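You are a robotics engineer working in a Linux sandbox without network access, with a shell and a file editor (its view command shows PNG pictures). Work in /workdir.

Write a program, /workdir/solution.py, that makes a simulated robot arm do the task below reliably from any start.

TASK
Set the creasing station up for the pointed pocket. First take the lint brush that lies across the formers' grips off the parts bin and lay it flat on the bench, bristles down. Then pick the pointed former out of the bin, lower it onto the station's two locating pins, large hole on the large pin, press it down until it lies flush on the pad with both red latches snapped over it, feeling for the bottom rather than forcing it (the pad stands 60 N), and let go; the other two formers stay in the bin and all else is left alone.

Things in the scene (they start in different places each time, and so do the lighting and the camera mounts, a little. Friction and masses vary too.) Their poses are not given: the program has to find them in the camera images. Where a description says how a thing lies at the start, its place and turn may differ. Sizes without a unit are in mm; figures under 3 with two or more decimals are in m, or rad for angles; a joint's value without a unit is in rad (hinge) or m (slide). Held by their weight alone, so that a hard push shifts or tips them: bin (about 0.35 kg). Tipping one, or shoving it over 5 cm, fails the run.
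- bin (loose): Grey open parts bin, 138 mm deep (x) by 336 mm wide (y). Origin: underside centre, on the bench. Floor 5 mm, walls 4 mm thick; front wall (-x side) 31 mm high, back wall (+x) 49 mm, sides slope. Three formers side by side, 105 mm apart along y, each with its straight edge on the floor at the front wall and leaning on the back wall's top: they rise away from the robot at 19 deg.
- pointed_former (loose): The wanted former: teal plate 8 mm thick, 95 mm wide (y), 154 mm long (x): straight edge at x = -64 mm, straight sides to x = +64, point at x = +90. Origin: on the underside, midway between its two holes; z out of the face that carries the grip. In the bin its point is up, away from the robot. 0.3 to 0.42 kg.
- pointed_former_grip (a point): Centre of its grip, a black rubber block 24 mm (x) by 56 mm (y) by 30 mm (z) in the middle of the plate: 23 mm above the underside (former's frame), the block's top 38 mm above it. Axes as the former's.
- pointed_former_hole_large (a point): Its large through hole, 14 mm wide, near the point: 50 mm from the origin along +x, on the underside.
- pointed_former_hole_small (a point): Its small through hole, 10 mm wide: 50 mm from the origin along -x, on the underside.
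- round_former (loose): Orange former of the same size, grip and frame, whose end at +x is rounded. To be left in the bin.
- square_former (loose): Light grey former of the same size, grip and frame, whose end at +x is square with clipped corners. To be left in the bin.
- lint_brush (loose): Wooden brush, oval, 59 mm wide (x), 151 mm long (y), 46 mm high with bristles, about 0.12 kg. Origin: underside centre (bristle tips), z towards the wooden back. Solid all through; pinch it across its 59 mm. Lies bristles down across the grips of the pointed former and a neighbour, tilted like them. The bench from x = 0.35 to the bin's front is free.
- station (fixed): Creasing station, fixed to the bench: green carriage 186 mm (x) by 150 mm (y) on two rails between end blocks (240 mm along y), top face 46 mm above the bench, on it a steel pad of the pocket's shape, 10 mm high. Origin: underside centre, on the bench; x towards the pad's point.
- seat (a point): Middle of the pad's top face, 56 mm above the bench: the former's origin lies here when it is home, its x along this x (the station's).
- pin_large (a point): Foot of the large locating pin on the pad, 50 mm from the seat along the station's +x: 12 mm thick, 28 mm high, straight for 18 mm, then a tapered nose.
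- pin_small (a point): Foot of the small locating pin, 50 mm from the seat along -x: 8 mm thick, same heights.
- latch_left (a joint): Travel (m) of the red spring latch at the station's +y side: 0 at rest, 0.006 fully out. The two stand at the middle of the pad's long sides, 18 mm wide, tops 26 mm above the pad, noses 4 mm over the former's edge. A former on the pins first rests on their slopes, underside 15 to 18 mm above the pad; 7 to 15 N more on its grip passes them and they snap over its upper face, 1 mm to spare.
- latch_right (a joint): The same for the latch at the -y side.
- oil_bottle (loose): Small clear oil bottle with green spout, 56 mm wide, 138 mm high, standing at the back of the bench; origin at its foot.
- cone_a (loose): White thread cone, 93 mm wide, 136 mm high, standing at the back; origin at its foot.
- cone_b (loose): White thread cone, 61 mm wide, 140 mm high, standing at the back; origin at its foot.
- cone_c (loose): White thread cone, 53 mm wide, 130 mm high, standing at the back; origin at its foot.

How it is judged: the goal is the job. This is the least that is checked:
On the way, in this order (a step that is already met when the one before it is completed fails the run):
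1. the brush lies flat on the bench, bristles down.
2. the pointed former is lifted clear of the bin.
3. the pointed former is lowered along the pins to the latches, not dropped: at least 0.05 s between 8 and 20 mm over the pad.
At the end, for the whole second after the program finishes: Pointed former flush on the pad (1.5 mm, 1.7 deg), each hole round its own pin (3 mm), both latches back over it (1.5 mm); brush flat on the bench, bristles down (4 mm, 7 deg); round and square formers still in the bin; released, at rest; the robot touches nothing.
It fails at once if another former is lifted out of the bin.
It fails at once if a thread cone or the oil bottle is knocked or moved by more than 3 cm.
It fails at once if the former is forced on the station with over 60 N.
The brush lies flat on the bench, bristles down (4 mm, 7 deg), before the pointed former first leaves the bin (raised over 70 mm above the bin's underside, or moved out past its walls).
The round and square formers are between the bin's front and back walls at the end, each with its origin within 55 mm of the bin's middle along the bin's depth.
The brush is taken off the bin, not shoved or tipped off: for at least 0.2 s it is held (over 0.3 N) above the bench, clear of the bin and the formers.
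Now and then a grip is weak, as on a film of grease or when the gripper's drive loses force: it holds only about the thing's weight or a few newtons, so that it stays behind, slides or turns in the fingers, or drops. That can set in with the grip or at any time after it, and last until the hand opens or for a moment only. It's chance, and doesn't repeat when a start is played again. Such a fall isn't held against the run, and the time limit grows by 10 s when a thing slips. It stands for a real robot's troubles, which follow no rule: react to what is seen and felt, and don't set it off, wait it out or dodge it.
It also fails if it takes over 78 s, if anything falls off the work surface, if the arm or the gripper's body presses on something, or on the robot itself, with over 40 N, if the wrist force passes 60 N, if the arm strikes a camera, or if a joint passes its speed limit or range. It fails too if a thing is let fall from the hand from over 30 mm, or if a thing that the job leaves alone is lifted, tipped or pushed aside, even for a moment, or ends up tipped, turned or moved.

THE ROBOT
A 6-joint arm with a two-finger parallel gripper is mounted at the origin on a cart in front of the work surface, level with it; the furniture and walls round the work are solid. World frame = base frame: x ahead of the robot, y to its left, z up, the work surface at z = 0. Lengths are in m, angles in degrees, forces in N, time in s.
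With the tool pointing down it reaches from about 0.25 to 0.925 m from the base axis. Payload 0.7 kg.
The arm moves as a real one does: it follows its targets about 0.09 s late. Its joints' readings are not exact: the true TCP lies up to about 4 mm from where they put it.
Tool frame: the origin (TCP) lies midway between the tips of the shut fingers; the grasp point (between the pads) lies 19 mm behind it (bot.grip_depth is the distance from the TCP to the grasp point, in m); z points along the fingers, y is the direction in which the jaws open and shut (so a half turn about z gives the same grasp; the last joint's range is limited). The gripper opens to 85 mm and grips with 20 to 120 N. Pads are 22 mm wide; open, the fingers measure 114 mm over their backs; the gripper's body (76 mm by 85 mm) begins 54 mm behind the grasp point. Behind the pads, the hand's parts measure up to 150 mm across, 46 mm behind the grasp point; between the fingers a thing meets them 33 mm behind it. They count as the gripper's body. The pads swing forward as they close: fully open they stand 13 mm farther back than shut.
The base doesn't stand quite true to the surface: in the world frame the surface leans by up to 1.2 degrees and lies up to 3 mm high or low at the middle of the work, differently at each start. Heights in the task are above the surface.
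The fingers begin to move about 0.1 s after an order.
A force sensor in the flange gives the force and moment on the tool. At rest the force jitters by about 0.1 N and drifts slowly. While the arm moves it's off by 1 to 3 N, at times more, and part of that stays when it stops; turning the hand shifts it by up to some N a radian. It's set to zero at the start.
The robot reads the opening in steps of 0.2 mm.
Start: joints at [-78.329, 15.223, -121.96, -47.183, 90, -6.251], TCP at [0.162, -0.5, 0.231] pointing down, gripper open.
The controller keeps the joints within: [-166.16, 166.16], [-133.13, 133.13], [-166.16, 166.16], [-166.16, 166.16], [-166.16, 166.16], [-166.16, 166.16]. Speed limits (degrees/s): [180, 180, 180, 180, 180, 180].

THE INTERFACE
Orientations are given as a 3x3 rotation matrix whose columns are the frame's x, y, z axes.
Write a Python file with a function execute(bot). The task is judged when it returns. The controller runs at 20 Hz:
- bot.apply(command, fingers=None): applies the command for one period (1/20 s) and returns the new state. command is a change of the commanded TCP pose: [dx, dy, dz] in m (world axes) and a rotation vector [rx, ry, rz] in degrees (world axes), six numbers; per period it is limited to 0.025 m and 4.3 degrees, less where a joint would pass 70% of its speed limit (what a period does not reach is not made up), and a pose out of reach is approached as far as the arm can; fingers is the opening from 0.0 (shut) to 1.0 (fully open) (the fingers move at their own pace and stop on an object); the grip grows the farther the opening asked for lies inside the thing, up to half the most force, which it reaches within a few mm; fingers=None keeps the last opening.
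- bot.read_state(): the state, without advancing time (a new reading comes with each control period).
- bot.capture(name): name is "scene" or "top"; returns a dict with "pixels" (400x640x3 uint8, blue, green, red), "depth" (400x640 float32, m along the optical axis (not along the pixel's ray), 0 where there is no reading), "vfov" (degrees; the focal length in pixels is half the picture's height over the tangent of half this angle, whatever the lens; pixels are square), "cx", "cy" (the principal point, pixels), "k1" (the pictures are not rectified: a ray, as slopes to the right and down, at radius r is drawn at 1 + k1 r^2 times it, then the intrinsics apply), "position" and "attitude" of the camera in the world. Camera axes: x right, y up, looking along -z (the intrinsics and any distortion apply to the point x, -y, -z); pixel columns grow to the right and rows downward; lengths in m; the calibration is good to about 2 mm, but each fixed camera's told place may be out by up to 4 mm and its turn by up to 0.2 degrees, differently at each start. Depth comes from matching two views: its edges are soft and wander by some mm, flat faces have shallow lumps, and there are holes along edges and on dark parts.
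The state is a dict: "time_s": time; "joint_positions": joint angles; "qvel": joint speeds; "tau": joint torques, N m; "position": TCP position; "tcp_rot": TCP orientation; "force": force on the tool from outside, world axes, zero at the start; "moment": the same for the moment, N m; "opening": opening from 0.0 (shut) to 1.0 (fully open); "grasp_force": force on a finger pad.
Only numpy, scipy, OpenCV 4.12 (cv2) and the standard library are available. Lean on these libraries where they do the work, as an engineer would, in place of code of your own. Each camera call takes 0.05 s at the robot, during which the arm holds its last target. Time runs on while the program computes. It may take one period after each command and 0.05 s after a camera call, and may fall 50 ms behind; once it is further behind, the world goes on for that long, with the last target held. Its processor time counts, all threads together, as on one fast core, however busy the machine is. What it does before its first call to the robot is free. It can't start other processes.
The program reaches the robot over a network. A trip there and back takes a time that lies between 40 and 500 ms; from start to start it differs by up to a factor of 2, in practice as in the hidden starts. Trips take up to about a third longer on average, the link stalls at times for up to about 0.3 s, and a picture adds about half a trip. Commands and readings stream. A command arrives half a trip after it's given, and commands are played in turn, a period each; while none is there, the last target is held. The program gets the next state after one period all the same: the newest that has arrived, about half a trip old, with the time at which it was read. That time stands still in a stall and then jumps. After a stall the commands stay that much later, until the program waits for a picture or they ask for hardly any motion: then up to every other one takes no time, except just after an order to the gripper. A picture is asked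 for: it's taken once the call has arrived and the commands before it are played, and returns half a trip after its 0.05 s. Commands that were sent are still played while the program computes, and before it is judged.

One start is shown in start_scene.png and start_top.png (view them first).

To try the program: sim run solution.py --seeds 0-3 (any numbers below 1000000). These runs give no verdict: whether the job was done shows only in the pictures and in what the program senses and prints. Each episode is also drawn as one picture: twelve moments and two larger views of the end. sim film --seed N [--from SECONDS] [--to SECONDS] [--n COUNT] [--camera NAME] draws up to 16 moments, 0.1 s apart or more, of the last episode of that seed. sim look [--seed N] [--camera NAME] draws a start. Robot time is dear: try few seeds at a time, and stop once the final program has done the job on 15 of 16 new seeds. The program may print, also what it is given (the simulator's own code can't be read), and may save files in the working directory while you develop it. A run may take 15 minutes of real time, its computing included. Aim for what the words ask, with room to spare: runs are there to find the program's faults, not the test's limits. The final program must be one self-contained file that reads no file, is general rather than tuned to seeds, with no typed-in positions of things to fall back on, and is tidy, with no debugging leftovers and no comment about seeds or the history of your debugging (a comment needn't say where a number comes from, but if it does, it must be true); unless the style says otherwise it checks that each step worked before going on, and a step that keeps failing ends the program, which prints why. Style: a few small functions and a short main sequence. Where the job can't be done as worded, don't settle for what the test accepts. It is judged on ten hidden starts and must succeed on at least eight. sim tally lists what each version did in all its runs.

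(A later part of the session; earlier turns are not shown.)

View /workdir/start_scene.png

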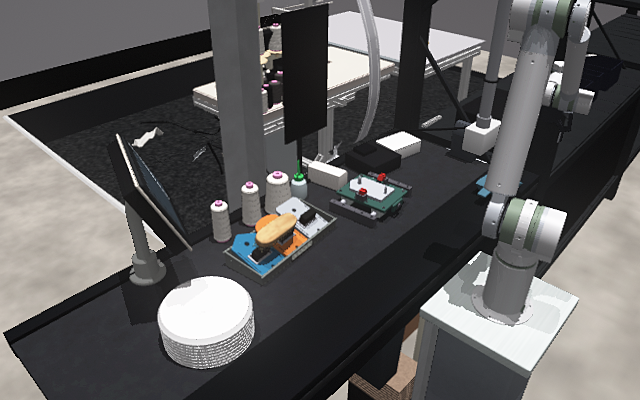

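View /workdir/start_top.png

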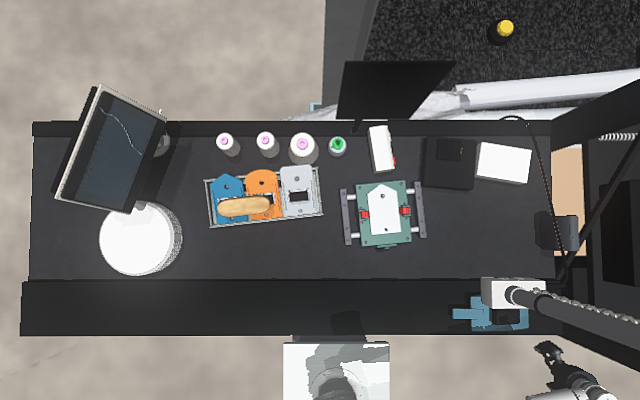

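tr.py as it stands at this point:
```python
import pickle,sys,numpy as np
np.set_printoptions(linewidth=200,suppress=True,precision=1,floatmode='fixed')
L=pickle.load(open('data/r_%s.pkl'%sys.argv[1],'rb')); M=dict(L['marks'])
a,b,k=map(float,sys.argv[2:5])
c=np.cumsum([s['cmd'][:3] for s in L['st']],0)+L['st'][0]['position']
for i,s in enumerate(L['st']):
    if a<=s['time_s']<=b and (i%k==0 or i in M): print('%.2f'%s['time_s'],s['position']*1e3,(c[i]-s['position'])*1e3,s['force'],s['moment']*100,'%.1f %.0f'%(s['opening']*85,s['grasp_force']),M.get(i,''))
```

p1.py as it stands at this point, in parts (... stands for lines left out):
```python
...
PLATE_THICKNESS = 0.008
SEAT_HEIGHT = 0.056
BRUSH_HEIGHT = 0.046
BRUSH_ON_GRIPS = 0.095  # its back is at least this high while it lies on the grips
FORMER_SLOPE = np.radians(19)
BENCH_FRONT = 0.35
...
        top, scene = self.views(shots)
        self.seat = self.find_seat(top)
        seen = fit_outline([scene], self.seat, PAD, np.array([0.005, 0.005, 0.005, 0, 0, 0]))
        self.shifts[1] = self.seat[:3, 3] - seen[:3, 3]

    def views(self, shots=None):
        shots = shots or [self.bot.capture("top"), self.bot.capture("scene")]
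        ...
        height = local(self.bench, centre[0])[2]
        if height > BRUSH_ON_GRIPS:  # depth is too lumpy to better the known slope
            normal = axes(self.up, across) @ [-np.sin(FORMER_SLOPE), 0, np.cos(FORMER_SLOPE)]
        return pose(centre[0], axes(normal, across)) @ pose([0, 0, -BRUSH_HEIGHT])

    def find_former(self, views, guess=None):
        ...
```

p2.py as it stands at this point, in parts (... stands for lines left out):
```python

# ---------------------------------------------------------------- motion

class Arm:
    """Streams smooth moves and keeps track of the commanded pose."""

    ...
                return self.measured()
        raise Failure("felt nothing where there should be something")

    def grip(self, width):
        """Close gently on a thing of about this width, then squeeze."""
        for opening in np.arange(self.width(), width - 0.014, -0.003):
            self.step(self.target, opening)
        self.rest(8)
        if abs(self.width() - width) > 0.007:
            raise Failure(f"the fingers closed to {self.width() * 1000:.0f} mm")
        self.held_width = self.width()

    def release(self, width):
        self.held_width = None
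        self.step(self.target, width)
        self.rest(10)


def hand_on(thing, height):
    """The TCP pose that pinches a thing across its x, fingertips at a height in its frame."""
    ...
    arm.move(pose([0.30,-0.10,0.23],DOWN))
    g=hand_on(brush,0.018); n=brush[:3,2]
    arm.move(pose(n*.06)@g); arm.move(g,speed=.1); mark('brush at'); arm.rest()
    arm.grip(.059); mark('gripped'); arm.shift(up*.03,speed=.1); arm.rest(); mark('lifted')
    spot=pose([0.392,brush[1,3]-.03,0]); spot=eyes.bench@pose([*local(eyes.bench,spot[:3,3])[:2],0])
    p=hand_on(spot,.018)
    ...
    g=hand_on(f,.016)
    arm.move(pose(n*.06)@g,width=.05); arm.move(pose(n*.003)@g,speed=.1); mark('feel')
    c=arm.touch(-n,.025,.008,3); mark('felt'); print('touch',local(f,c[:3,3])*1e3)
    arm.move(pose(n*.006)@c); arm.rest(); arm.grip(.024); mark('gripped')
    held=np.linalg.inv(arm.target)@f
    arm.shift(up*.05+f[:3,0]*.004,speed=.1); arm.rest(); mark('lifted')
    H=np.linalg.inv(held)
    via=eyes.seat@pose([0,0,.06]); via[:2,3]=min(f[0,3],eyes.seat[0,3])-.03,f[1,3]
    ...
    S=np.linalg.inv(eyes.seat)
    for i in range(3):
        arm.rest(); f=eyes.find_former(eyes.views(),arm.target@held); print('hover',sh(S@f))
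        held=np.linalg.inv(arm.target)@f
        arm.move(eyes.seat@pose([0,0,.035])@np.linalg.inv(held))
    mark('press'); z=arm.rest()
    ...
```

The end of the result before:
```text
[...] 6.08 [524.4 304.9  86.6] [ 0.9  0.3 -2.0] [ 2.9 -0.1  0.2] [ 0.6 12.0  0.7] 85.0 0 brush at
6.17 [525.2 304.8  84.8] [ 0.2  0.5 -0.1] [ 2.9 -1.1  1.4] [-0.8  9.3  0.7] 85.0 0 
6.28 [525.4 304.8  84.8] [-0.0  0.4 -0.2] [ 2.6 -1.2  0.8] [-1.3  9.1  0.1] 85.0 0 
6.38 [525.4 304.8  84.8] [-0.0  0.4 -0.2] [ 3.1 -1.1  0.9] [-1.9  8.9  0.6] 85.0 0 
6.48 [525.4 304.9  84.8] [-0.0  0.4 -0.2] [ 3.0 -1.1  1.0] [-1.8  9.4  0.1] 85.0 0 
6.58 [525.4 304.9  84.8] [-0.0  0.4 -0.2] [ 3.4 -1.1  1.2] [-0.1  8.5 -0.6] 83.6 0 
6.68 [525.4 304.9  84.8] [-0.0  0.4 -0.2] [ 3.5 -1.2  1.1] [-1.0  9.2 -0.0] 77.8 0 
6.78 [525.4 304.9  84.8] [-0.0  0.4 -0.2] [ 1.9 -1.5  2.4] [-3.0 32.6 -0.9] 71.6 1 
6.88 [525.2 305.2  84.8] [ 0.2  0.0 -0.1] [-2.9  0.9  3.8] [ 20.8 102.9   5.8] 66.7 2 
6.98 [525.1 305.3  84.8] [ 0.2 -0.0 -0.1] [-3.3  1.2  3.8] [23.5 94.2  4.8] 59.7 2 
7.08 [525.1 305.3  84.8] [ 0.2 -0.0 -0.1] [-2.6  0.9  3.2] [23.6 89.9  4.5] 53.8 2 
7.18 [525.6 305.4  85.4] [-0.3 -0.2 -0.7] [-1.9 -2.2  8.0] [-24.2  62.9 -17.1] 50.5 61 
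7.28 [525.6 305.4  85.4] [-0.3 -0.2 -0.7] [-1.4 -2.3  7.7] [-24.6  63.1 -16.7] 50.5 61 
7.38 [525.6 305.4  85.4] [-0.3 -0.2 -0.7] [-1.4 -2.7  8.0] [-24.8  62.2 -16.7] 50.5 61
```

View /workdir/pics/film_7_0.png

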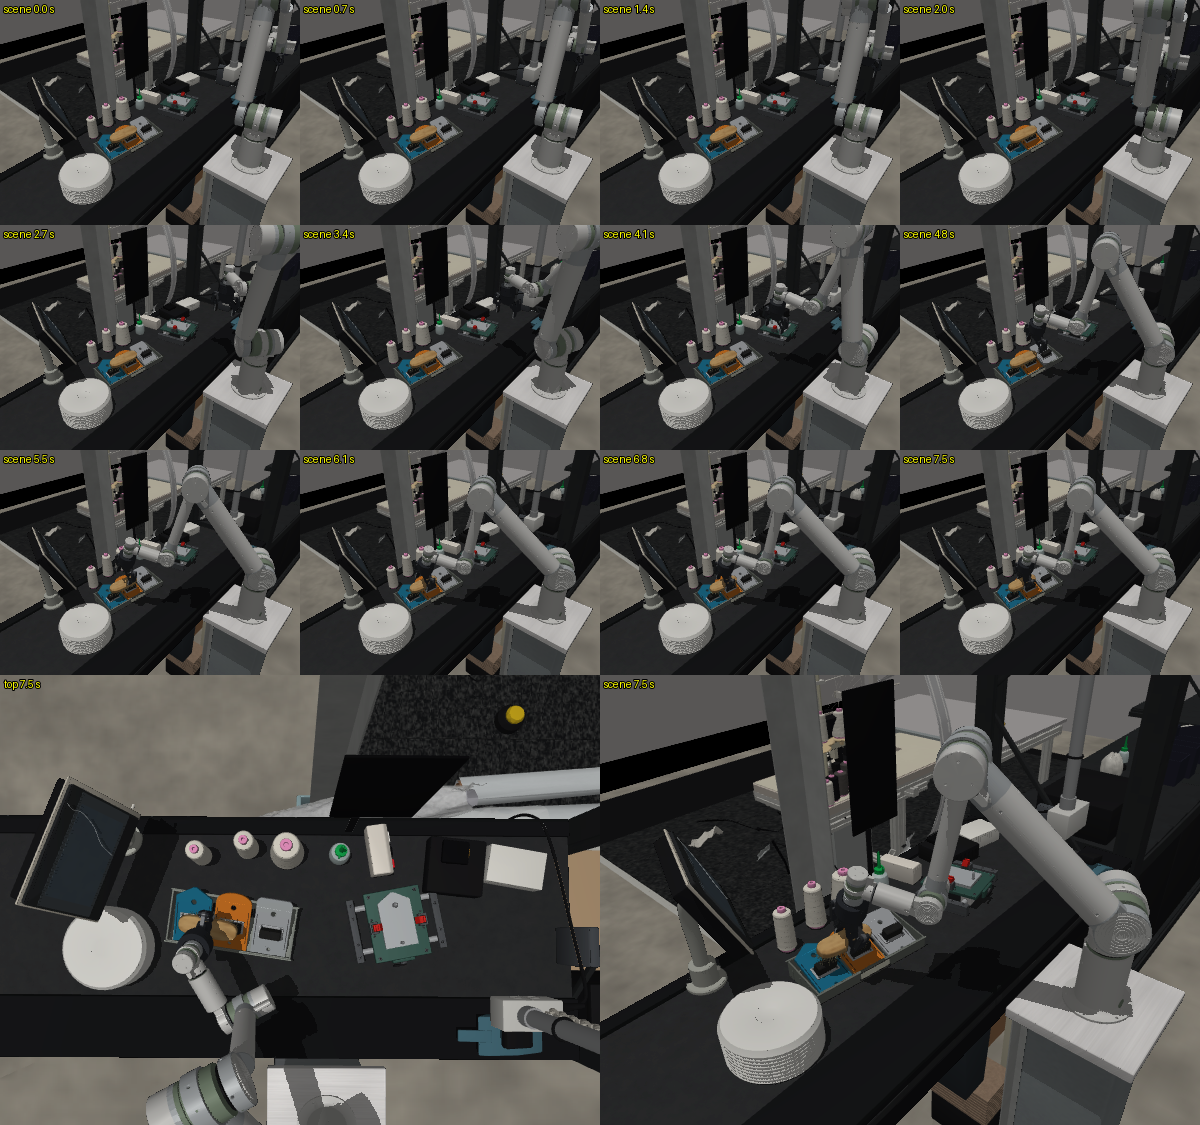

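```bash
cd /workdir; python3 - <<'E'
s=open('p1.py').read()
s=s.replace('''        self.shifts[1] = self.seat[:3, 3] - seen[:3, 3]
''','''        disagreement = seen[:3, 3] - self.seat[:3, 3]
        self.shifts[0] = disagreement * [0.5, 0.5, 0]
        self.shifts[1] = self.shifts[0] - disagreement
        self.seat[:3, 3] += self.shifts[0]
''')
s=s.replace("pose([0, 0, -BRUSH_HEIGHT])","pose([0, 0, -BRUSH_HEIGHT])").replace('''        return pose(centre[0], axes(normal, across)) @ pose([0, 0, -BRUSH_HEIGHT])''','''        widest = centre[0] - BRUSH_ROUNDING * self.up
        return pose(widest, axes(normal, across)) @ pose([0, 0, BRUSH_ROUNDING - BRUSH_HEIGHT])''').replace('BRUSH_ON_GRIPS =','BRUSH_ROUNDING = 0.007  # its silhouette is this far below the top of its back\nBRUSH_ON_GRIPS =')
open('p1.py','w').write(s)
s=open('p2.py').read()
a=s.index('    def grip(');b=s.index('    def release')
s=s[:a]+'''    def grip(self, width):
        """Close slowly on a thing of about this width, yielding so as not to shove it."""
        zero, jaws = self.rest(), self.target[:3, 1]
        for opening in np.arange(self.width(), width - 0.012, -0.0012):
            if self.state["grasp_force"] > 10:
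                break
            push = (self.state["force"] - zero) @ jaws
            self.step(pose(jaws * give(push, 0.8, 4e-4, 8e-4)) @ self.target, opening)
        self.step(self.target, width - 0.016)
        self.rest(8)
        if abs(self.width() - width) > 0.008:
            raise Failure(f"the fingers closed to {self.width() * 1000:.0f} mm")
        self.held_width = self.width()

'''+s[b:]
s=s.replace('class Arm:','''def give(load, dead_band, gain, limit):
    """How far to yield to a load in one period."""
    return np.clip(gain * (load - np.clip(load, -dead_band, dead_band)), -limit, limit)


class Arm:''').replace('arm.grip(.059)','arm.grip(.054)').replace("mark('gripped')","mark('gripped'); print('yield',sh(np.linalg.inv(g)@arm.target),arm.width())").replace("held=np.linalg.inv(arm.target)@f\n    arm.shift","held=np.linalg.inv(pose(n*(local(g,arm.target[:3,3])[2]*-1))@g)@f\n    arm.shift")
open('p2.py','w').write(s)
E
cat p1.py p2.py logw.py > dev.py; sim run dev.py --seeds 0;  python3 tr.py 515736 6 60 3
```

```text
seed 0: ran (48.84 s, 1.09 s of it while the program computed)
  peaks (forces smoothed over 0.04 s; joint_speed as a share of its limit): {'wrist_N': 25.76, 'joint_speed': 0.37}
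  printed:
    yield [-0.    5.87  0.   -0.    0.   -0.  ] 0.049797658079625294
    brush [-155.24  276.94   -1.94   -1.25    1.95    2.7 ] [-158.    273.36   -0.     -0.      0.      0.  ]
    former [ -7.64 360.5   30.26  -7.78 -17.27   1.84]
    touch [ 0.43 -0.14  3.15]
    yield [0.13 4.14 6.85 0.01 0.04 0.04] 0.0227847775175644
    hover [ 0.29 -2.98 33.24  0.1  -1.81 -1.  ]
    hover [-0.89  0.79 36.31 -0.07 -0.08 -0.7 ]
    hover [ 1.84  1.5  37.4  -0.05  0.18 -0.17]
    end [ 2.9   0.13  2.07  0.   -0.44 -0.35] [ 2.   -0.91  0.02 -0.17  0.23  0.13]
    final [ 1.5  -0.71  0.05 -0.76  0.32  0.6 ]
    log 515736
seed 0 drawn, picture: /workdir/pics/film_8_0.png
1 run
6.02 [517.0 304.2  92.0] [ 2.7 -0.1 -6.9] [ 2.5 -0.5  1.3] [-0.7 12.3  0.5] 85.0 0 
6.12 [519.0 303.8  86.7] [ 0.9  0.3 -2.0] [ 2.8 -1.0  0.8] [-1.1 11.8 -0.1] 85.0 0 brush at
6.17 [519.4 303.7  85.5] [ 0.5  0.4 -0.8] [ 2.7 -1.2  1.6] [-1.1  9.9 -0.1] 85.0 0 
6.33 [519.9 303.7  84.9] [-0.0  0.4 -0.2] [ 3.0 -1.5  1.4] [-1.3  9.6 -0.8] 85.0 0 
6.47 [519.9 303.7  84.9] [-0.0  0.4 -0.2] [ 3.0 -0.8  1.5] [-0.4 10.1 -0.4] 85.0 0 
6.62 [519.9 303.7  84.9] [-0.0  0.4 -0.2] [ 2.8 -1.2  1.3] [-2.1  9.4  1.0] 85.0 0 
6.78 [519.9 303.7  84.9] [-0.0  0.4 -0.1] [ 3.1 -1.4  1.3] [-1.2 10.4 -1.0] 85.0 0 
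6.92 [519.9 303.7  84.9] [-0.0  0.4 -0.2] [ 3.0 -1.3  1.0] [-1.5 10.5  0.1] 84.6 0 
7.08 [519.9 303.7  84.9] [-0.0  0.4 -0.1] [ 3.0 -1.2  1.2] [-0.5  9.1 -0.8] 80.6 0 
7.22 [519.9 303.7  84.9] [-0.0  0.4 -0.1] [ 2.9 -1.1  1.3] [-1.6  9.2  0.4] 77.0 0 
7.38 [519.9 303.7  84.9] [-0.0  0.4 -0.2] [ 3.6 -1.3  1.0] [-1.8 10.2 -1.1] 73.5 0 
7.53 [519.9 303.7  84.9] [-0.0  0.4 -0.2] [ 3.4 -1.4  0.9] [-1.5  9.8 -0.3] 69.8 0 
7.67 [519.9 303.7  84.9] [-0.0  0.4 -0.1] [ 3.3 -1.2  1.0] [-0.9  8.9 -0.5] 66.2 0 
7.82 [519.9 303.7  84.9] [-0.0  0.4 -0.2] [ 3.6 -0.9  0.8] [-1.1  9.2  0.5] 63.0 0 
7.97 [519.7 304.0  84.8] [-1.2  0.3 -0.6] [-0.5 -1.0  2.5] [ 5.7 61.2 -0.1] 59.0 1 
8.12 [520.0 304.2  85.3] [-3.4  0.5 -1.6] [-0.8 -0.9  3.3] [-1.1 69.4 -0.7] 55.4 1 
8.27 [519.9 304.0  85.9] [-5.2  0.9 -3.0] [0.6 1.1 4.5] [42.2 31.5 12.5] 52.1 7 
8.43 [518.4 303.6  86.2] [-4.0  1.4 -3.3] [ 4.2 -1.0  6.3] [  1.9 -31.7   0.9] 49.8 62 
8.57 [516.9 303.9  85.6] [-2.5  1.1 -2.8] [ 4.1 -1.8  6.2] [-13.3 -35.9  -3.2] 49.8 62 
8.72 [516.9 303.9  85.6] [-2.5  1.1 -2.8] [ 4.3 -1.7  6.1] [-13.7 -35.4  -4.4] 49.8 62 
8.82 [516.9 303.9  85.6] [-2.5  1.1 -2.0] [ 4.1 -1.8  6.2] [-14.0 -36.3  -4.1] 49.8 62 gripped
8.88 [516.9 303.9  85.6] [-2.5  1.1  0.1] [ 4.1 -2.0  6.0] [-13.7 -35.4  -5.0] 49.8 62 
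9.03 [516.2 303.5  85.5] [-1.8  1.3 12.4] [ 3.1 -1.5  0.1] [ 6.1 15.0 -0.4] 49.8 62 
9.18 [514.2 303.2  94.2] [ 0.1  1.5 15.8] [ 3.0 -1.3 -0.6] [ 0.6 18.5  0.7] 49.8 62 
9.32 [514.4 303.9 109.2] [-0.0  0.8  3.6] [ 3.5 -0.8 -0.3] [ 0.6 19.1  0.4] 49.8 62 
9.45 [514.3 304.0 114.1] [ 0.0  0.6 -1.2] [ 2.4 -1.5 -0.5] [-2.1 20.7 -1.1] 49.8 62 
9.62 [514.1 304.1 113.8] [-1.0  0.2 -1.0] [ 2.9 -1.6 -1.0] [-1.7 20.7 -1.7] 49.8 62 lifted
9.78 [513.3 304.4 113.2] [-19.2  -5.2  -0.6] [ 3.7 -1.4 -0.6] [-0.1 12.1 -1.5] 49.8 62 
9.93 [495.4 301.9 111.4] [-35.9 -11.9   0.8] [ 3.5 -0.1 -1.9] [-0.7 10.5  0.0] 49.8 62 
10.07 [461.8 294.2 111.8] [-39.3 -14.0   0.0] [ 2.9  1.4 -1.5] [0.6 6.2 1.1] 49.8 62 
10.22 [425.0 284.1 112.2] [-27.8 -10.6  -0.6] [-0.0  0.7 -0.7] [-5.2  3.4 -0.6] 49.8 62 
10.38 [398.2 276.6 112.7] [-6.4 -4.6 -2.7] [ 1.7 -0.8 -2.2] [-2.3  1.9  1.5] 49.8 62 
10.53 [391.1 273.9 112.3] [  0.8  -1.6 -22.7] [ 1.6 -0.5 -0.3] [-3.7 -1.7  1.1] 49.8 62 
10.68 [392.8 274.0  97.5] [ -0.9  -1.4 -39.1] [ 2.1 -1.2  1.4] [-3.6 -4.1  0.6] 49.8 62 
10.82 [392.4 273.8  65.9] [ -0.4  -0.9 -27.8] [ 1.4 -2.4 -1.8] [-3.2 -4.7 -0.5] 49.8 62 
10.92 [391.7 273.5  48.7] [  0.2  -0.5 -12.2] [ 3.1 -1.2 -2.7] [-2.1 -5.8  0.5] 49.8 62 lower
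10.97 [391.3 273.2  41.4] [ 0.7 -0.3 -4.9] [ 2.1 -1.3 -2.3] [-2.7 -6.8  0.5] 49.8 62 
11.12 [391.7 273.4  37.7] [ 0.3 -0.5 -1.2] [ 1.4 -1.0 -1.4] [-3.3 -5.9 -0.3] 49.8 62 
11.28 [392.2 273.3  38.0] [-0.2 -0.3 -2.3] [ 0.5 -0.8 -1.8] [-4.6 -1.7 -0.0] 49.8 62 
11.42 [392.6 273.1  37.7] [-0.6 -0.1 -3.2] [ 1.2 -1.2 -2.0] [-3.2 -3.9  0.1] 49.8 62 
11.57 [392.3 272.8  35.7] [-0.4  0.1 -2.4] [ 2.0 -0.3 -1.2] [-2.1 -6.2  1.3] 49.8 62 
11.72 [392.2 272.7  34.1] [-0.2  0.3 -2.0] [ 2.4 -0.7 -0.7] [-3.4 -8.4  0.2] 49.8 62 
11.87 [392.1 272.7  32.9] [-0.1  0.3 -1.9] [ 1.6 -0.8 -1.5] [-2.6 -5.9 -0.3] 49.8 62 
12.03 [392.0 272.7  31.5] [-0.1  0.4 -1.8] [ 2.1 -1.3 -1.8] [-4.4 -6.8 -0.5] 49.8 62 
12.17 [392.0 272.6  30.4] [-0.0  0.4 -1.9] [ 2.0 -0.7 -1.7] [-2.7 -5.5 -0.2] 49.8 62 
12.32 [391.9 272.6  29.1] [ 0.1  0.4 -1.8] [ 1.4  0.4 -1.0] [-0.9 -4.8  0.7] 49.8 62 
12.47 [391.8 272.6  27.9] [ 0.1  0.5 -1.8] [ 1.7 -0.1 -0.6] [-3.3 -7.8  0.4] 49.8 62 
12.62 [391.8 272.5  26.6] [ 0.2  0.6 -1.7] [ 2.1 -0.2 -1.2] [-1.8 -7.4 -0.7] 49.8 62 
12.78 [391.7 272.5  25.4] [ 0.3  0.6 -1.7] [ 2.2  0.2 -1.3] [-1.0 -8.5  0.4] 49.8 62 
12.92 [391.6 272.4  24.3] [ 0.4  0.7 -1.7] [ 2.0 -1.0 -1.2] [-4.0 -6.8 -0.8] 49.8 62 
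13.07 [392.1 272.7  23.8] [-0.1  0.4 -1.7] [ 1.0 -1.8  9.7] [-31.1  45.4   2.2] 49.8 63 
13.22 [392.4 272.9  23.8] [-0.5  0.2 -1.7] [-0.3 -2.4 12.1] [-34.3  65.0   2.8] 49.8 64 
13.70 [392.4 272.9  23.8] [-0.5  0.2 -1.7] [-0.0 -2.1 12.0] [-34.9  66.2   2.7] 49.8 64 down
13.76 [392.4 272.9  23.8] [-0.5  0.2 -1.7] [-0.3 -2.1 12.0] [-34.2  65.8   2.2] 49.8 64 
13.91 [392.2 272.7  23.3] [-0.2  0.4 -1.1] [ 1.9 -0.1  1.6] [ 0.4 -8.6  0.2] 60.4 0 
14.06 [392.0 272.7  22.8] [-0.0  0.5 -0.7] [1.5 0.1 0.7] [-1.0 -5.0  0.5] 74.9 0 
14.21 [391.7 272.5  22.6] [ 0.2  0.6 -0.5] [ 1.7 -0.2  0.8] [-1.5 -5.7  0.8] 74.9 0 
14.35 [391.5 272.4  22.4] [ 0.5  0.6 12.3] [ 2.0 -0.2  0.6] [-1.0 -6.8  0.6] 74.9 0 
14.50 [389.8 271.5  27.6] [ 2.1  1.1 38.5] [ 2.0  0.7 -0.7] [-0.1 -6.7  0.4] 74.9 0 
14.66 [389.3 271.2  57.6] [ 2.6  0.9 42.9] [ 0.8 -0.7 -1.2] [-0.9 -5.3 -0.6] 74.9 0 
14.81 [389.8 271.5  93.5] [ 2.1  0.4 27.1] [2.3 0.7 1.9] [-2.7 -6.7 -0.5] 74.9 0 
14.96 [390.6 271.9 117.6] [ 0.6 -2.8  5.1] [ 1.1 -0.5  1.2] [-0.7 -5.7  0.4] 74.9 0 
15.11 [391.7 270.2 122.3] [ -4.2 -15.7   3.5] [1.6 0.6 0.3] [ 1.9 -6.0 -0.8] 74.9 0 
15.26 [388.4 256.6 124.3] [ -7.3 -28.2   6.9] [ 1.5  0.1 -1.2] [ 0.2 -5.3 -0.1] 74.9 0 
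15.41 [382.0 231.3 130.2] [ -9.7 -38.7   8.5] [ 2.0 -0.8  1.1] [ 2.6 -6.0  0.2] 74.9 0 
15.56 [373.5 196.7 137.6] [-11.8 -47.2  10.2] [ 2.6 -1.6 -0.1] [-0.0 -9.7  0.5] 74.9 0 
15.71 [363.3 154.6 146.7] [-13.4 -52.5  10.9] [ 3.7 -0.2  1.3] [ 0.9 -8.6  0.2] 74.9 0 
15.85 [353.2 110.4 156.6] [-15.3 -56.8  11.2] [ 2.6  0.3 -0.8] [-1.1 -6.0  0.5] 74.9 0 
16.01 [340.6  59.2 167.4] [-14.1 -51.8  10.1] [0.9 0.2 1.7] [ 1.3 -6.0  0.5] 74.9 0 
16.16 [329.1  12.4 177.4] [-12.7 -45.9   8.7] [ 1.9 -0.5  0.0] [-2.6 -6.0  0.5] 74.9 0 
16.31 [318.5 -29.4 186.2] [-10.2 -37.0   6.8] [ 1.9 -2.0  0.4] [-4.6 -4.9  1.1] 74.9 0 
16.40 [310.9 -50.5 189.5] [ -8.2 -38.3   8.2] [ 0.0 -2.0  0.5] [-4.8 -4.3  1.8] 74.9 0 
16.61 [301.7 -83.3 195.8] [ -1.5 -16.0   4.1] [ 2.2  0.0 -0.6] [ 2.5 -8.0  1.2] 74.9 0 
16.76 [298.7 -96.2 198.4] [ 1.3 -3.8  1.6] [ 1.5  0.1 -0.6] [-2.9 -5.0  1.0] 74.9 0 
16.91 [ 299.1 -100.0  199.9] [ 0.9 -0.0  0.1] [ 2.7 -0.7 -0.0] [-2.7 -8.9 -0.4] 74.9 0 
17.50 [ 299.9 -100.6  200.5] [ 1.1  2.7 -0.9] [ 1.6 -1.0 -0.4] [-3.3 -5.5  0.5] 74.9 0 
17.65 [300.5 -99.4 200.7] [ 5.6 12.1 -3.2] [ 1.3 -0.9 -2.0] [-5.3 -0.3 -0.3] 65.8 0 
17.79 [307.8 -91.5 201.6] [ 7.6 23.6 -8.1] [ 1.8 -1.8  0.7] [-4.1 -5.2 -0.3] 50.0 0 
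17.95 [317.4 -71.5 197.5] [11.0 30.9 -9.4] [1.2 0.9 1.5] [-5.2 -3.6 -0.1] 50.0 0 
18.10 [330.5 -44.6 192.2] [ 14.2  38.1 -11.0] [ 0.2 -1.9 -0.0] [-4.8 -0.4 -1.5] 50.0 0 
18.24 [344.8 -14.6 186.2] [ 18.8  47.8 -12.9] [-0.4 -3.1 -1.2] [-5.4  0.9 -0.6] 50.0 0 
18.38 [357.9  20.6 177.4] [ 26.5  56.1 -13.0] [3.1 0.4 2.2] [-1.4  0.2 -0.4] 50.0 0 
18.54 [375.3  60.2 167.9] [ 30.8  62.1 -12.6] [2.3 1.6 0.3] [13.1 -6.1  1.3] 50.0 0 
18.70 [391.4  89.8 164.0] [ 36.7  78.4 -18.0] [ 3.3 -2.5 -0.1] [-8.9  1.3 -1.1] 50.0 0 
18.85 [413.0 135.8 154.0] [ 36.2  76.8 -16.9] [ 1.5  0.4 -0.4] [-6.7  1.8 -2.0] 50.0 0 
19.00 [434.7 181.6 144.7] [ 34.2  72.0 -15.8] [ 1.5 -3.4  0.3] [-4.8  4.0 -2.1] 50.0 0 
19.14 [454.5 222.9 136.6] [ 31.6  66.9 -15.0] [ 1.1 -2.5  1.3] [-3.8  5.3 -0.9] 50.0 0 
19.29 [474.2 263.1 129.6] [ 26.1  56.4 -13.9] [ 1.0 -1.4  0.4] [-2.2  8.7 -0.4] 50.0 0 
19.45 [491.4 299.4 122.3] [ 19.4  42.2 -11.1] [1.5 0.4 1.5] [-1.6  6.2 -0.1] 50.0 0 
19.60 [504.4 326.8 116.8] [12.9 28.4 -8.3] [ 3.4 -0.5 -0.2] [-2.4  8.4 -1.2] 50.0 0 
19.75 [513.7 346.3 112.8] [ 5.9 13.6 -5.3] [ 1.6 -1.4  1.3] [-2.2  9.4 -0.3] 50.0 0 
19.90 [518.7 357.1 109.7] [ 2.0  2.8 -5.8] [ 1.9 -1.4  1.5] [-2.4  6.3 -0.3] 50.0 0 
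20.05 [519.8 359.4 108.0] [  4.0   0.5 -14.0] [ 2.4 -1.3  1.4] [-4.0  8.3 -0.6] 50.0 0 
20.20 [520.9 360.1 101.8] [  7.2  -0.1 -21.4] [ 2.5 -1.5  2.1] [-3.2  9.9  0.5] 50.0 0 
20.35 [523.6 361.7  90.0] [  8.8  -1.7 -23.2] [ 1.6 -1.3  1.3] [-3.7 12.5 -0.8] 50.0 0 
20.50 [528.2 361.4  75.5] [  7.3  -1.3 -18.7] [ 1.8 -1.4  1.2] [-3.4  9.8 -1.2] 50.0 0 
20.65 [532.9 360.3  62.6] [ 3.8 -0.3 -9.4] [ 3.3 -1.6  1.0] [-3.9  8.2 -0.9] 50.0 0 
20.70 [534.1 360.0  59.3] [ 2.6  0.0 -6.1] [ 3.3 -0.8  0.5] [-1.8  8.9  0.1] 50.0 0 feel
20.79 [535.7 359.7  54.9] [ 1.0  0.3 -1.7] [ 2.5 -1.4  1.4] [-2.0  7.7  0.2] 50.0 0 
20.95 [536.6 359.7  53.2] [ 0.0  0.4 -0.1] [ 2.2 -0.9  1.4] [-3.6 10.7 -0.5] 50.0 0 
21.10 [536.6 359.7  53.3] [ 0.4  0.3 -1.2] [ 2.1 -0.8  1.6] [-3.3 11.3 -0.6] 50.0 0 
21.25 [537.2 360.1  53.3] [ 0.2 -0.0 -2.5] [ 2.7 -1.0  1.9] [-4.7  9.2  0.1] 50.0 0 
21.40 [537.5 359.9  51.8] [ 0.2  0.2 -2.1] [ 2.9 -0.3  1.8] [-3.0  8.2 -0.3] 50.0 0 
21.55 [537.9 359.6  50.4] [ 0.2  0.4 -1.8] [ 2.1 -0.1  1.1] [-1.6  9.2  0.1] 50.0 0 
21.69 [538.2 359.7  49.2] [ 0.3  0.4 -1.8] [ 2.4 -0.6  1.3] [-2.0 10.5 -0.4] 50.0 0 
21.85 [538.5 359.7  48.0] [ 0.3  0.3 -1.7] [ 3.4 -0.7  2.1] [-1.8  8.0 -0.1] 50.0 0 
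22.00 [538.9 359.7  46.9] [ 0.3  0.3 -1.7] [ 2.2 -0.6  2.0] [-3.1 10.5 -0.9] 50.0 0 
22.15 [539.2 359.8  45.7] [ 0.3  0.3 -1.7] [ 2.4 -0.7  1.2] [-3.7  9.1 -0.2] 50.0 0 
22.15 [539.2 359.8  45.7] [ 0.7  0.3 -2.8] [ 2.4 -0.7  1.2] [-3.7  9.1 -0.2] 50.0 0 
22.45 [539.6 359.7  44.4] [ 0.7  0.3 -2.7] [ 2.7 -0.6  1.6] [-2.2  8.8  0.1] 50.0 0 
22.60 [539.8 359.9  43.7] [ 0.7  0.2 -3.1] [ 2.1 -0.9  1.6] [-2.7  9.7  0.4] 50.0 0 
22.75 [540.1 359.9  42.4] [ 0.8  0.2 -2.9] [ 2.9 -0.8  1.1] [-3.1  8.8 -0.4] 50.0 0 
22.89 [540.6 359.7  41.3] [ 0.7  0.4 -3.0] [3.1 0.1 1.8] [-2.0  8.4  0.4] 50.0 0 
23.05 [541.0 359.7  40.1] [ 0.6  0.4 -3.0] [ 2.0 -1.7  2.4] [-5.3  9.5 -1.3] 50.0 0 
23.20 [541.3 359.7  39.0] [ 0.7  0.4 -3.0] [ 1.7 -0.8  1.5] [-4.8 11.1 -0.1] 50.0 0 
23.35 [541.8 359.9  38.2] [ 0.6  0.2 -3.3] [-0.4 -1.5  5.6] [-21.7  27.6 -10.5] 50.0 2 
23.39 [541.9 360.0  38.1] [ 0.2  0.1 -2.4] [-1.5 -1.6  6.6] [-23.7  29.6 -10.8] 50.0 3 felt
23.50 [542.6 360.3  38.1] [-1.8 -0.4  2.6] [-1.5 -2.6  9.1] [-45.5  13.4 -20.3] 50.0 4 
23.65 [543.4 360.8  38.0] [-3.4 -0.9  5.9] [-2.3 -4.6 11.8] [-58.1  -1.6 -25.7] 50.0 6 
23.80 [543.1 360.7  38.6] [-3.2 -0.9  5.3] [ 2.8 -1.2  0.6] [-6.1 12.6 -1.5] 50.0 0 
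23.95 [541.9 360.0  42.9] [-1.9 -0.1  1.0] [ 3.3 -0.7  0.6] [-2.6 12.4  1.2] 50.0 0 
24.06 [541.2 359.5  43.5] [-1.2  0.3  0.4] [ 3.0 -1.0 -0.3] [-3.1 10.3 -0.3] 50.0 0 
24.06 [541.2 359.5  43.5] [-1.2  0.3  0.4] [ 3.0 -1.0 -0.3] [-3.1 10.3 -0.3] 50.0 0 
24.40 [540.7 359.0  44.3] [-0.6  0.9 -0.4] [ 3.4 -1.6  0.9] [-5.4  7.5 -1.6] 50.0 0 
24.55 [540.6 358.9  44.4] [-0.5  1.0 -0.5] [ 3.4 -1.3  0.7] [-3.6  9.2 -1.3] 49.6 0 
24.70 [540.6 358.9  44.4] [-0.5  1.0 -0.5] [ 2.8 -1.0  0.7] [-2.1  8.8 -1.5] 46.0 0 
24.85 [540.6 358.9  44.4] [-0.5  1.0 -0.5] [ 2.8 -1.1  1.0] [-3.1  9.1  0.1] 42.3 0 
25.00 [540.6 358.9  44.4] [-0.5  1.0 -0.5] [ 2.7 -1.0  1.0] [-3.4  8.3  0.0] 38.8 0 
25.15 [540.6 358.9  44.4] [-0.5  1.0 -0.5] [ 3.0 -1.1  0.7] [-3.7  9.4 -0.1] 35.2 0 
25.30 [540.2 359.2  44.3] [-0.5  0.7 -0.5] [-0.0 -0.4  1.3] [ 5.4 53.9  4.6] 31.5 1 
25.45 [539.9 359.5  44.2] [-2.3  0.7 -1.1] [-0.1  0.5  0.3] [13.2 57.5  5.6] 28.0 1 
25.60 [539.3 359.5  43.9] [-3.7  1.0 -1.4] [ 2.5 -2.0  4.1] [-8.6  3.3  1.0] 24.4 6 
25.75 [537.7 360.0  44.1] [-2.0  0.5 -1.6] [ 1.9 -1.0  4.4] [ -8.6 -26.2  -0.1] 22.8 58 
25.90 [535.8 360.2  43.7] [-0.1  0.3 -1.2] [ 2.5 -0.8  2.6] [ -8.3 -11.7  -1.5] 22.8 58 
26.05 [535.7 360.2  43.7] [-0.1  0.3 -1.2] [ 2.8 -0.9  1.9] [-6.7 -6.5  1.0] 22.8 59 
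26.15 [535.7 360.2  43.7] [-0.0  0.2 -0.7] [ 2.7 -1.2  1.2] [-6.3 -1.3  1.8] 22.8 59 gripped
26.19 [535.7 360.2  43.7] [0.1 0.2 0.5] [ 2.6 -0.8  0.9] [-6.1 -0.8  1.3] 22.8 59 
26.35 [535.7 360.2  43.7] [0.7 0.0 9.0] [ 2.8 -1.0  0.5] [-6.8  4.3  0.6] 22.8 59 
26.49 [535.4 360.1  44.0] [ 1.9 -0.1 21.8] [ 3.1 -0.9 -1.8] [-3.8 29.2 -0.5] 22.8 59 
26.65 [535.3 360.0  52.6] [ 3.1 -0.3 26.9] [ 2.6 -0.2 -2.8] [-2.5 36.3  0.2] 22.8 59 
26.79 [536.4 360.8  67.2] [ 2.7 -1.4 22.7] [ 1.4 -0.8 -3.1] [-3.1 32.4 -0.2] 22.8 59 
26.92 [537.0 361.3  79.6] [ 2.3 -1.9 14.1] [ 2.7 -0.4 -3.2] [-4.3 33.1 -0.7] 22.8 59 
26.92 [537.0 361.3  79.6] [ 2.3 -1.9 14.1] [ 2.7 -0.4 -3.2] [-4.3 33.1 -0.7] 22.8 59 
27.25 [538.4 359.3  93.9] [ 1.0  0.1 -0.1] [ 3.1 -0.8 -3.2] [-1.3 32.2  1.0] 22.8 59 
27.29 [538.4 359.0  93.7] [0.6 0.3 0.4] [ 3.3 -0.6 -3.3] [-2.6 32.9 -0.1] 22.8 59 lifted
27.39 [538.5 358.8  93.7] [-2.9  0.7  3.3] [ 3.0 -0.6 -3.2] [-3.3 31.3  0.8] 22.8 59 
27.55 [535.4 358.3  93.1] [-9.2  1.3 12.1] [ 3.2  0.1 -3.9] [-1.2 28.0  0.4] 22.8 59 
27.70 [527.2 358.0  99.0] [-12.0   1.8  15.9] [ 2.4 -0.5 -3.6] [-3.2 21.1  0.7] 22.8 59 
27.85 [516.9 358.2 109.8] [-9.7  1.8 12.0] [-0.0 -1.1 -2.7] [-5.3 14.6 -0.7] 22.8 59 
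28.00 [508.2 358.5 119.4] [-2.7  0.9  3.9] [ 1.5  0.3 -3.2] [-1.5  5.3  1.1] 22.8 59 
28.15 [504.8 358.7 123.5] [ 1.2 -7.3 -0.2] [ 1.3  0.6 -4.6] [1.5 1.4 1.1] 22.8 59 
28.30 [506.6 355.3 124.1] [  0.3 -21.3  -0.8] [ 0.9  2.2 -2.9] [ 8.6 -5.9  1.2] 22.8 59 
28.42 [507.2 344.9 124.0] [  1.2 -37.0  -0.7] [-1.2  0.9 -2.5] [5.2 2.1 0.4] 22.8 59 
28.42 [507.2 344.9 124.0] [  3.0 -71.0  -0.7] [-1.2  0.9 -2.5] [5.2 2.1 0.4] 22.8 59 
28.75 [508.7 315.9 124.2] [  3.8 -82.7  -0.9] [ 0.4  1.2 -3.5] [2.3 1.1 1.6] 22.8 59 
28.89 [508.5 300.0 123.6] [   6.5 -112.6   -0.3] [ 0.2  0.7 -3.4] [7.0 2.3 0.2] 22.8 59 
29.05 [510.7 261.1 123.7] [   6.9 -123.1   -0.4] [ 1.2  1.5 -2.5] [ 3.2 -0.9  0.6] 22.8 59 
29.20 [513.3 218.5 123.8] [   7.2 -131.6   -0.5] [ 0.2 -1.5 -3.5] [2.6 0.4 0.8] 22.8 59 
29.35 [515.9 171.3 123.9] [   7.4 -135.6   -0.6] [ 0.3  1.0 -1.4] [-0.2  0.7  0.6] 22.8 59 
29.49 [518.5 124.0 123.9] [   7.5 -137.7   -0.6] [-0.6  2.2 -3.5] [-0.5  1.8 -0.0] 22.8 59 
29.65 [521.5  69.8 124.0] [   7.0 -129.3   -0.7] [ 0.4  1.4 -5.5] [-1.1 -0.6 -0.1] 22.8 59 
29.80 [524.2  18.9 124.0] [   6.5 -119.1   -0.7] [ 0.6  1.6 -4.0] [-2.6 -1.4 -0.2] 22.8 59 
29.94 [524.4 -26.5 124.2] [   8.1 -107.6   -0.9] [ 1.1  1.9 -5.2] [-3.3  4.0 -0.0] 22.8 59 
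30.10 [527.5 -73.4 126.7] [  6.5 -86.9  -3.4] [-0.9 -0.9 -1.7] [-3.4  1.1  1.8] 22.8 59 
30.15 [528.3 -86.9 126.8] [  6.7 -90.8  -3.5] [-1.2 -0.2 -3.1] [-3.6  2.1  0.3] 22.8 59 
30.39 [ 531.2 -141.9  126.8] [  4.2 -43.9  -3.5] [ 1.9  0.6 -4.3] [-4.4  1.3  1.4] 22.8 59 
30.55 [ 533.2 -167.0  126.1] [  2.2 -19.2  -7.8] [ 0.7 -1.0 -3.5] [-5.8 -0.9  0.5] 22.8 59 
30.70 [ 534.7 -181.5  124.7] [  0.8  -4.6 -20.1] [ 0.6  0.5 -3.2] [-5.6 -4.0  1.2] 22.8 59 
30.85 [ 535.2 -186.4  123.8] [  0.3   0.3 -20.5] [ 1.2  0.4 -2.4] [-4.3 -3.5  0.4] 22.8 59 
31.00 [ 537.6 -187.5  115.9] [ -2.1   1.5 -12.6] [ 1.2  0.0 -1.8] [-5.5 -8.6 -1.1] 22.8 59 
31.68 [ 535.2 -186.4  102.5] [0.1 1.3 1.5] [ 0.8  0.1 -3.2] [-2.5 -0.3 -0.5] 22.8 59 
31.82 [ 533.4 -185.6  101.8] [1.8 2.2 3.3] [ 1.5  0.6 -3.1] [-0.9  0.1  0.8] 22.8 59 
31.82 [ 533.4 -185.6  101.8] [1.8 2.2 3.3] [ 1.5  0.6 -3.1] [-0.9  0.1  0.8] 22.8 59 
32.13 [ 533.6 -184.7  104.7] [1.6 1.3 0.5] [ 0.5  0.1 -3.4] [-3.2 -5.0 -0.4] 22.8 59 
32.73 [ 535.2 -183.6  105.6] [ 0.7 -0.2 -1.3] [ 0.3 -0.2 -3.3] [-5.2 -3.0  0.4] 22.8 59 
32.88 [ 536.3 -183.3  105.9] [-0.1 -0.9 -2.0] [-0.2 -0.6 -4.0] [-4.3 -0.5  0.2] 22.8 59 
33.02 [ 537.5 -182.9  106.2] [-1.2 -1.3 -2.4] [-0.2  0.0 -3.1] [-5.3 -3.9 -0.2] 22.8 59 
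33.59 [ 536.5 -184.4  104.7] [-0.4  0.0 -1.1] [ 0.6  0.6 -3.5] [-4.0 -3.9  0.4] 22.8 59 
33.74 [ 536.3 -184.6  104.3] [-1.5 -1.2 -2.6] [ 0.6  0.5 -4.0] [-1.5 -5.5  0.5] 22.8 59 
33.84 [ 536.0 -185.7  103.2] [-1.3 -0.3 -1.8] [ 1.4  0.0 -2.9] [-4.2 -4.4 -0.5] 22.8 59 press
33.89 [ 536.2 -186.6  103.0] [-1.5  0.6 -1.6] [ 0.6 -0.9 -2.1] [-8.2 -4.7  0.2] 22.8 59 
34.04 [ 536.2 -187.1  102.7] [-1.5  1.2 -1.3] [ 1.1 -0.2 -2.8] [-5.2 -5.1  0.8] 22.8 59 
34.18 [ 535.3 -186.7  102.2] [-0.6  0.8 -1.1] [ 0.6  0.5 -3.2] [-4.4 -4.5  1.1] 22.8 59 
34.34 [ 535.1 -186.6  102.0] [-0.4  0.7 -1.6] [ 1.4  0.2 -3.1] [-4.5 -7.4 -0.1] 22.8 59 
34.49 [ 534.8 -186.5  101.1] [-0.1  0.6 -1.3] [ 1.1  0.2 -2.7] [-5.5 -5.7  0.8] 22.8 59 
34.64 [ 534.7 -186.5  100.4] [-0.0  0.5 -1.2] [ 0.8  0.2 -2.4] [-5.0 -6.2 -0.8] 22.8 59 
34.79 [ 534.7 -186.5   99.8] [-0.0  0.5 -1.1] [ 1.0  0.5 -2.5] [-6.3 -6.2 -0.3] 22.8 59 
34.94 [ 534.7 -186.5   99.2] [ 0.0  0.5 -1.1] [ 1.1  0.0 -3.3] [-5.8 -6.9 -0.0] 22.8 59 
35.09 [ 534.7 -186.4   98.5] [ 0.0  0.5 -1.1] [ 1.4 -0.1 -3.3] [-6.0 -7.1  0.4] 22.8 59 
35.23 [ 534.7 -186.4   98.0] [ 0.0  0.5 -1.2] [ 1.0  0.3 -3.0] [-5.4 -4.8  0.4] 22.8 59 
35.39 [ 534.7 -186.4   97.3] [ 0.0  0.5 -1.1] [ 0.8 -0.1 -3.3] [-6.0 -5.1  0.6] 22.8 59 
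35.54 [ 534.7 -186.4   96.8] [ 0.0  0.5 -1.2] [ 0.5 -0.6 -3.0] [-6.6 -4.8 -0.8] 22.8 59 
35.69 [ 534.7 -186.4   96.2] [ 0.0  0.6 -1.2] [ 0.9 -0.2 -3.0] [-6.2 -4.4  1.0] 22.8 59 
35.83 [ 534.7 -186.4   95.6] [ 0.0  0.6 -1.2] [-0.2  0.1 -2.9] [-6.2 -1.9 -0.1] 22.8 59 
35.99 [ 534.7 -186.4   95.0] [ 0.0  0.6 -1.2] [ 0.2 -0.2 -2.2] [-6.5 -5.1 -0.2] 22.8 59 
36.14 [ 534.7 -186.4   94.4] [ 0.0  0.6 -1.2] [ 0.5  0.2 -2.4] [-5.3 -5.8  0.3] 22.8 59 
36.29 [ 534.7 -186.4   93.8] [ 0.0  0.6 -1.2] [ 0.8  0.3 -3.1] [-4.6 -4.6  0.0] 22.8 59 
36.44 [ 534.7 -186.4   93.2] [ 0.0  0.6 -1.2] [ 0.2  0.3 -3.0] [-5.5 -3.1 -0.3] 22.8 59 
36.59 [ 534.7 -186.4   92.6] [ 0.0  0.6 -1.2] [ 0.5  0.5 -2.5] [-4.5 -4.8  0.2] 22.8 59 
36.74 [ 534.7 -186.4   92.0] [ 0.0  0.6 -1.2] [-0.1  0.4 -3.3] [-4.6 -2.8 -0.4] 22.8 59 
36.89 [ 534.7 -186.4   91.4] [ 0.0  0.6 -1.2] [ 0.8  0.3 -2.6] [-4.8 -7.4  0.8] 22.8 59 
37.04 [ 534.7 -186.4   90.8] [-0.0  0.6 -1.2] [ 1.1  0.1 -3.2] [-1.4 -9.3 -0.1] 22.8 59 
37.19 [ 534.8 -186.4   90.3] [-0.1  0.6 -1.3] [ 1.7  0.1 -2.3] [  3.2 -16.3  -3.6] 22.8 59 
37.34 [ 534.9 -186.4   89.7] [-0.1  0.6 -1.3] [ 1.9  0.3 -2.1] [  8.5 -23.8  -5.5] 22.8 59 
37.49 [ 534.9 -186.4   89.2] [-0.2  0.6 -1.4] [ 2.3  0.3 -2.0] [ 17.2 -34.7  -6.9] 22.8 59 
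37.64 [ 535.0 -186.4   88.6] [-0.3  0.6 -1.4] [ 2.7  1.1 -1.7] [ 31.1 -45.8  -4.9] 22.8 59 
37.78 [ 535.1 -186.4   88.1] [-0.3  0.6 -1.5] [ 3.0  1.8 -0.7] [ 47.3 -57.2  -5.0] 22.5 59 
37.94 [ 535.1 -186.0   87.4] [-0.3  0.3 -1.4] [ 2.8  2.1 -0.7] [ 39.8 -56.9  -1.0] 22.8 59 
38.09 [ 535.2 -185.8   86.8] [-0.3  0.1 -1.4] [ 2.7  3.0 -0.2] [ 55.5 -55.4  -0.2] 22.8 59 
38.24 [ 535.2 -185.6   86.1] [-0.3 -0.0 -1.3] [3.8 3.1 0.3] [ 72.7 -66.6  -1.3] 22.8 59 
38.38 [ 535.2 -185.4   85.6] [-0.2 -0.1 -1.4] [3.4 4.3 1.5] [ 83.4 -50.8  -0.7] 22.8 60 
38.54 [ 535.3 -185.5   85.1] [-0.3  0.1 -1.5] [2.6 3.7 2.3] [ 70.0 -33.7   2.8] 22.8 60 
38.68 [ 535.5 -185.6   84.6] [-0.4  0.4 -1.6] [2.1 3.7 3.4] [ 66.5 -26.1   5.7] 22.8 60 
38.83 [ 535.6 -185.7   84.2] [-0.6  0.6 -1.8] [1.7 3.3 4.8] [ 67.0 -23.6   9.0] 22.8 60 
38.99 [ 535.7 -185.7   83.6] [-0.6  0.7 -1.8] [2.8 4.3 5.3] [ 73.1 -47.2   8.4] 22.8 60 
39.13 [ 535.6 -185.7   83.0] [-0.5  0.8 -1.7] [2.7 5.0 5.9] [ 81.0 -49.9   9.8] 22.8 60 
39.29 [ 535.6 -185.6   82.3] [-0.5  0.9 -1.7] [2.1 2.8 6.0] [ 55.9 -36.9   6.3] 22.8 60 
39.43 [ 535.6 -185.6   81.8] [-0.5  1.0 -1.8] [2.1 2.4 6.6] [ 49.7 -31.8   6.4] 22.8 60 
39.59 [ 535.6 -185.5   81.2] [-0.5  1.0 -1.8] [2.0 2.7 6.8] [ 48.4 -28.4   5.8] 22.8 60 
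39.74 [ 535.6 -185.5   80.7] [-0.6  1.1 -1.9] [1.9 2.5 7.3] [ 47.6 -25.5   5.6] 22.8 60 
39.89 [ 535.7 -185.5   80.2] [-0.6  1.1 -1.9] [1.5 2.6 7.8] [ 46.4 -23.0   7.0] 22.8 60 
40.04 [ 535.7 -185.5   79.6] [-0.6  1.2 -2.0] [1.5 2.6 7.5] [ 44.5 -19.3   6.5] 22.8 60 
40.19 [ 535.7 -185.5   79.0] [-0.6  1.2 -2.0] [3.5 2.5 2.4] [ 34.7 -56.4   4.3] 22.8 59 
40.33 [ 535.2 -185.0   77.5] [-0.0  0.8 -1.1] [6.0 0.9 0.1] [  14.1 -107.3    4.2] 22.5 60 
40.48 [ 535.2 -185.0   76.8] [ 0.1  0.8 -1.0] [5.4 0.7 1.0] [  10.2 -101.0    4.4] 22.5 60 
40.63 [ 535.2 -184.9   76.3] [ 0.3  0.8 -1.0] [4.9 0.4 1.0] [ -6.3 -91.9   7.0] 22.5 60 
40.79 [ 535.3 -184.9   75.6] [ 0.4  0.7 -1.0] [ 4.3 -0.2  0.5] [-21.0 -79.6   7.1] 22.5 60 
40.94 [ 535.3 -184.8   75.0] [ 0.5  0.7 -1.0] [ 3.0 -0.8  0.6] [-28.4 -66.6   8.1] 22.5 60 
41.09 [ 535.3 -184.7   74.4] [ 0.5  0.6 -0.9] [ 2.8 -1.5  0.7] [-30.7 -55.0   8.5] 22.5 60 
41.24 [ 535.4 -184.6   73.7] [ 0.4  0.5 -0.9] [ 3.0 -0.9 -0.1] [-27.2 -43.4   8.6] 22.5 59 
41.39 [ 535.4 -184.5   73.1] [ 0.3  0.4 -0.9] [ 2.2 -0.8 -0.3] [-24.3 -24.0   5.3] 22.5 59 
41.53 [ 535.5 -184.4   72.6] [ 0.3  0.3 -0.9] [ 0.7 -0.5 -0.6] [-18.6  -5.7   5.4] 22.5 59 
41.68 [ 535.6 -184.4   72.0] [ 0.2  0.3 -1.0] [ 0.2 -0.3 -0.7] [-21.0  -6.1   4.5] 22.5 59 
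41.84 [ 535.6 -184.3   71.4] [ 0.2  0.3 -1.0] [ 0.2 -0.7 -0.8] [-20.0  -2.5   4.2] 22.5 59 
41.99 [ 535.7 -184.3   70.9] [ 0.1  0.2 -1.0] [ 0.6 -0.6 -0.3] [-17.3  -0.4   3.4] 22.5 59 
42.14 [ 535.7 -184.3   70.3] [ 0.0  0.3 -1.1] [ 0.6 -0.6 -1.1] [-16.0  -1.8   1.8] 22.5 59 
42.28 [ 535.7 -184.1   69.6] [ 0.1  0.0 -0.9] [ 1.5 -1.7 -3.0] [-32.8 -21.2   6.0] 22.5 60 
42.44 [ 535.8 -184.1   69.0] [ 0.0  0.0 -0.9] [ 1.2 -1.2 -2.4] [-24.2 -18.3   4.3] 22.5 60 
42.59 [ 536.0 -184.1   68.7] [-0.2  0.1 -1.2] [ 0.4 -0.1 -0.6] [ -1.6 -13.2   0.6] 22.5 60 
42.74 [ 536.4 -184.3   68.6] [-0.6  0.3 -1.7] [0.1 0.1 2.9] [8.8 4.1 1.0] 22.5 60 
42.88 [ 536.7 -184.5   68.6] [-0.9  0.4 -2.3] [-0.8  1.1  7.7] [22.7 29.5  2.7] 22.5 61 
43.04 [ 537.1 -184.7   68.5] [-1.4  0.6 -2.9] [-1.9  1.3 11.1] [27.6 54.5  2.9] 22.5 61 
43.19 [ 537.4 -184.8   68.5] [-1.7  0.8 -3.5] [-5.4  2.8 16.8] [ 62.5 133.2   9.0] 22.5 62 
43.34 [ 537.5 -184.8   68.5] [-2.1  1.0 -4.1] [-8.0  3.6 21.5] [ 82.8 185.5  11.4] 22.5 62 
43.49 [ 537.5 -184.8   68.5] [-2.1  1.0 -4.1] [-8.6  4.2 24.4] [ 93.7 212.6  12.3] 22.5 63 
43.64 [ 537.5 -184.8   68.5] [-2.1  1.0 -4.1] [-8.4  4.0 24.2] [ 90.9 207.4  10.8] 22.5 63 
44.20 [ 537.5 -184.8   68.5] [-2.1  1.0 -4.0] [-8.7  4.1 24.0] [ 89.9 207.0  11.2] 22.5 63 bottom
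44.30 [ 537.5 -184.8   68.5] [-2.1  1.0 -3.4] [-8.7  3.8 24.0] [ 90.6 208.0  11.7] 22.5 63 
44.45 [ 537.5 -184.8   68.5] [-2.1  0.9 -3.1] [-8.8  3.9 23.7] [ 90.4 208.3  12.0] 22.5 63 
44.60 [ 537.3 -184.8   68.2] [-2.0  0.9 -2.7] [ 2.9 -0.6 -0.2] [ -4.4 -24.4  -0.5] 24.0 4 
44.75 [ 536.2 -184.2   66.5] [-0.8  0.3 -1.1] [-0.2  0.4 -0.6] [-0.8 -1.4 -0.2] 39.9 0 
44.90 [ 535.7 -184.1   66.1] [-0.4  0.2 -0.6] [0.6 0.1 0.5] [-1.6 -5.7 -0.0] 39.9 0 
45.05 [ 535.5 -184.1   65.9] [-0.2  0.1  4.9] [ 1.1 -0.5  0.1] [-3.3 -4.9 -0.1] 39.9 0 
45.20 [ 533.3 -183.0   65.9] [ 2.0 -1.2 29.1] [ 0.8 -0.6 -1.2] [-1.9 -4.8  1.1] 39.9 0 
45.35 [ 530.4 -181.7   85.2] [ 4.8 -2.9 40.2] [ 0.8 -0.8 -0.7] [-2.7 -2.9 -0.5] 39.9 0 
45.50 [ 531.7 -182.3  116.4] [ 3.5 -2.5 27.6] [ 0.2 -1.7  0.6] [-2.1 -4.7  0.4] 39.9 0 
45.56 [ 532.0 -182.4  126.3] [-1.2 -0.8 20.1] [-0.7 -1.8  0.3] [-1.8 -2.9 -0.5] 39.9 0 
45.79 [ 533.6 -183.2  143.3] [-24.7   7.8   8.2] [-0.1  0.2 -0.2] [-2.0 -1.8  0.4] 39.9 0 
45.95 [ 526.5 -180.1  147.0] [-54.7  18.1  13.2] [ 2.0 -1.5 -1.2] [ -6.4 -11.7  -0.6] 39.9 0 
46.09 [ 501.1 -170.2  152.8] [-75.5  24.9  18.0] [ 1.1 -1.3 -1.2] [ -2.9 -10.6  -0.4] 39.9 0 
46.25 [ 458.6 -155.0  162.9] [-80.4  26.8  18.9] [ 2.3 -1.0 -0.1] [-2.8 -6.6  0.9] 39.9 0 
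46.40 [ 411.3 -138.2  174.2] [-74.0  24.8  17.2] [ 2.5  2.0 -1.4] [-1.4 -3.9 -0.1] 39.9 0 
46.55 [ 365.2 -121.9  185.1] [-55.5  18.4  12.6] [ 2.5  0.6 -0.9] [-1.9 -4.6 -0.4] 39.9 0 
46.69 [ 330.9 -109.8  194.6] [-30.9   9.8   5.4] [ 0.7  0.1 -0.3] [-2.1 -4.4 -0.5] 39.9 0 
46.85 [ 307.1 -101.4  200.6] [-7.1  1.4 -0.6] [ 2.0  0.5 -0.4] [ 0.0 -2.7  0.2] 39.9 0 
47.00 [301.6 -99.8 201.6] [-1.6 -0.2 -1.6] [ 2.1 -0.1 -0.7] [-1.1 -7.0  0.5] 39.9 0
```

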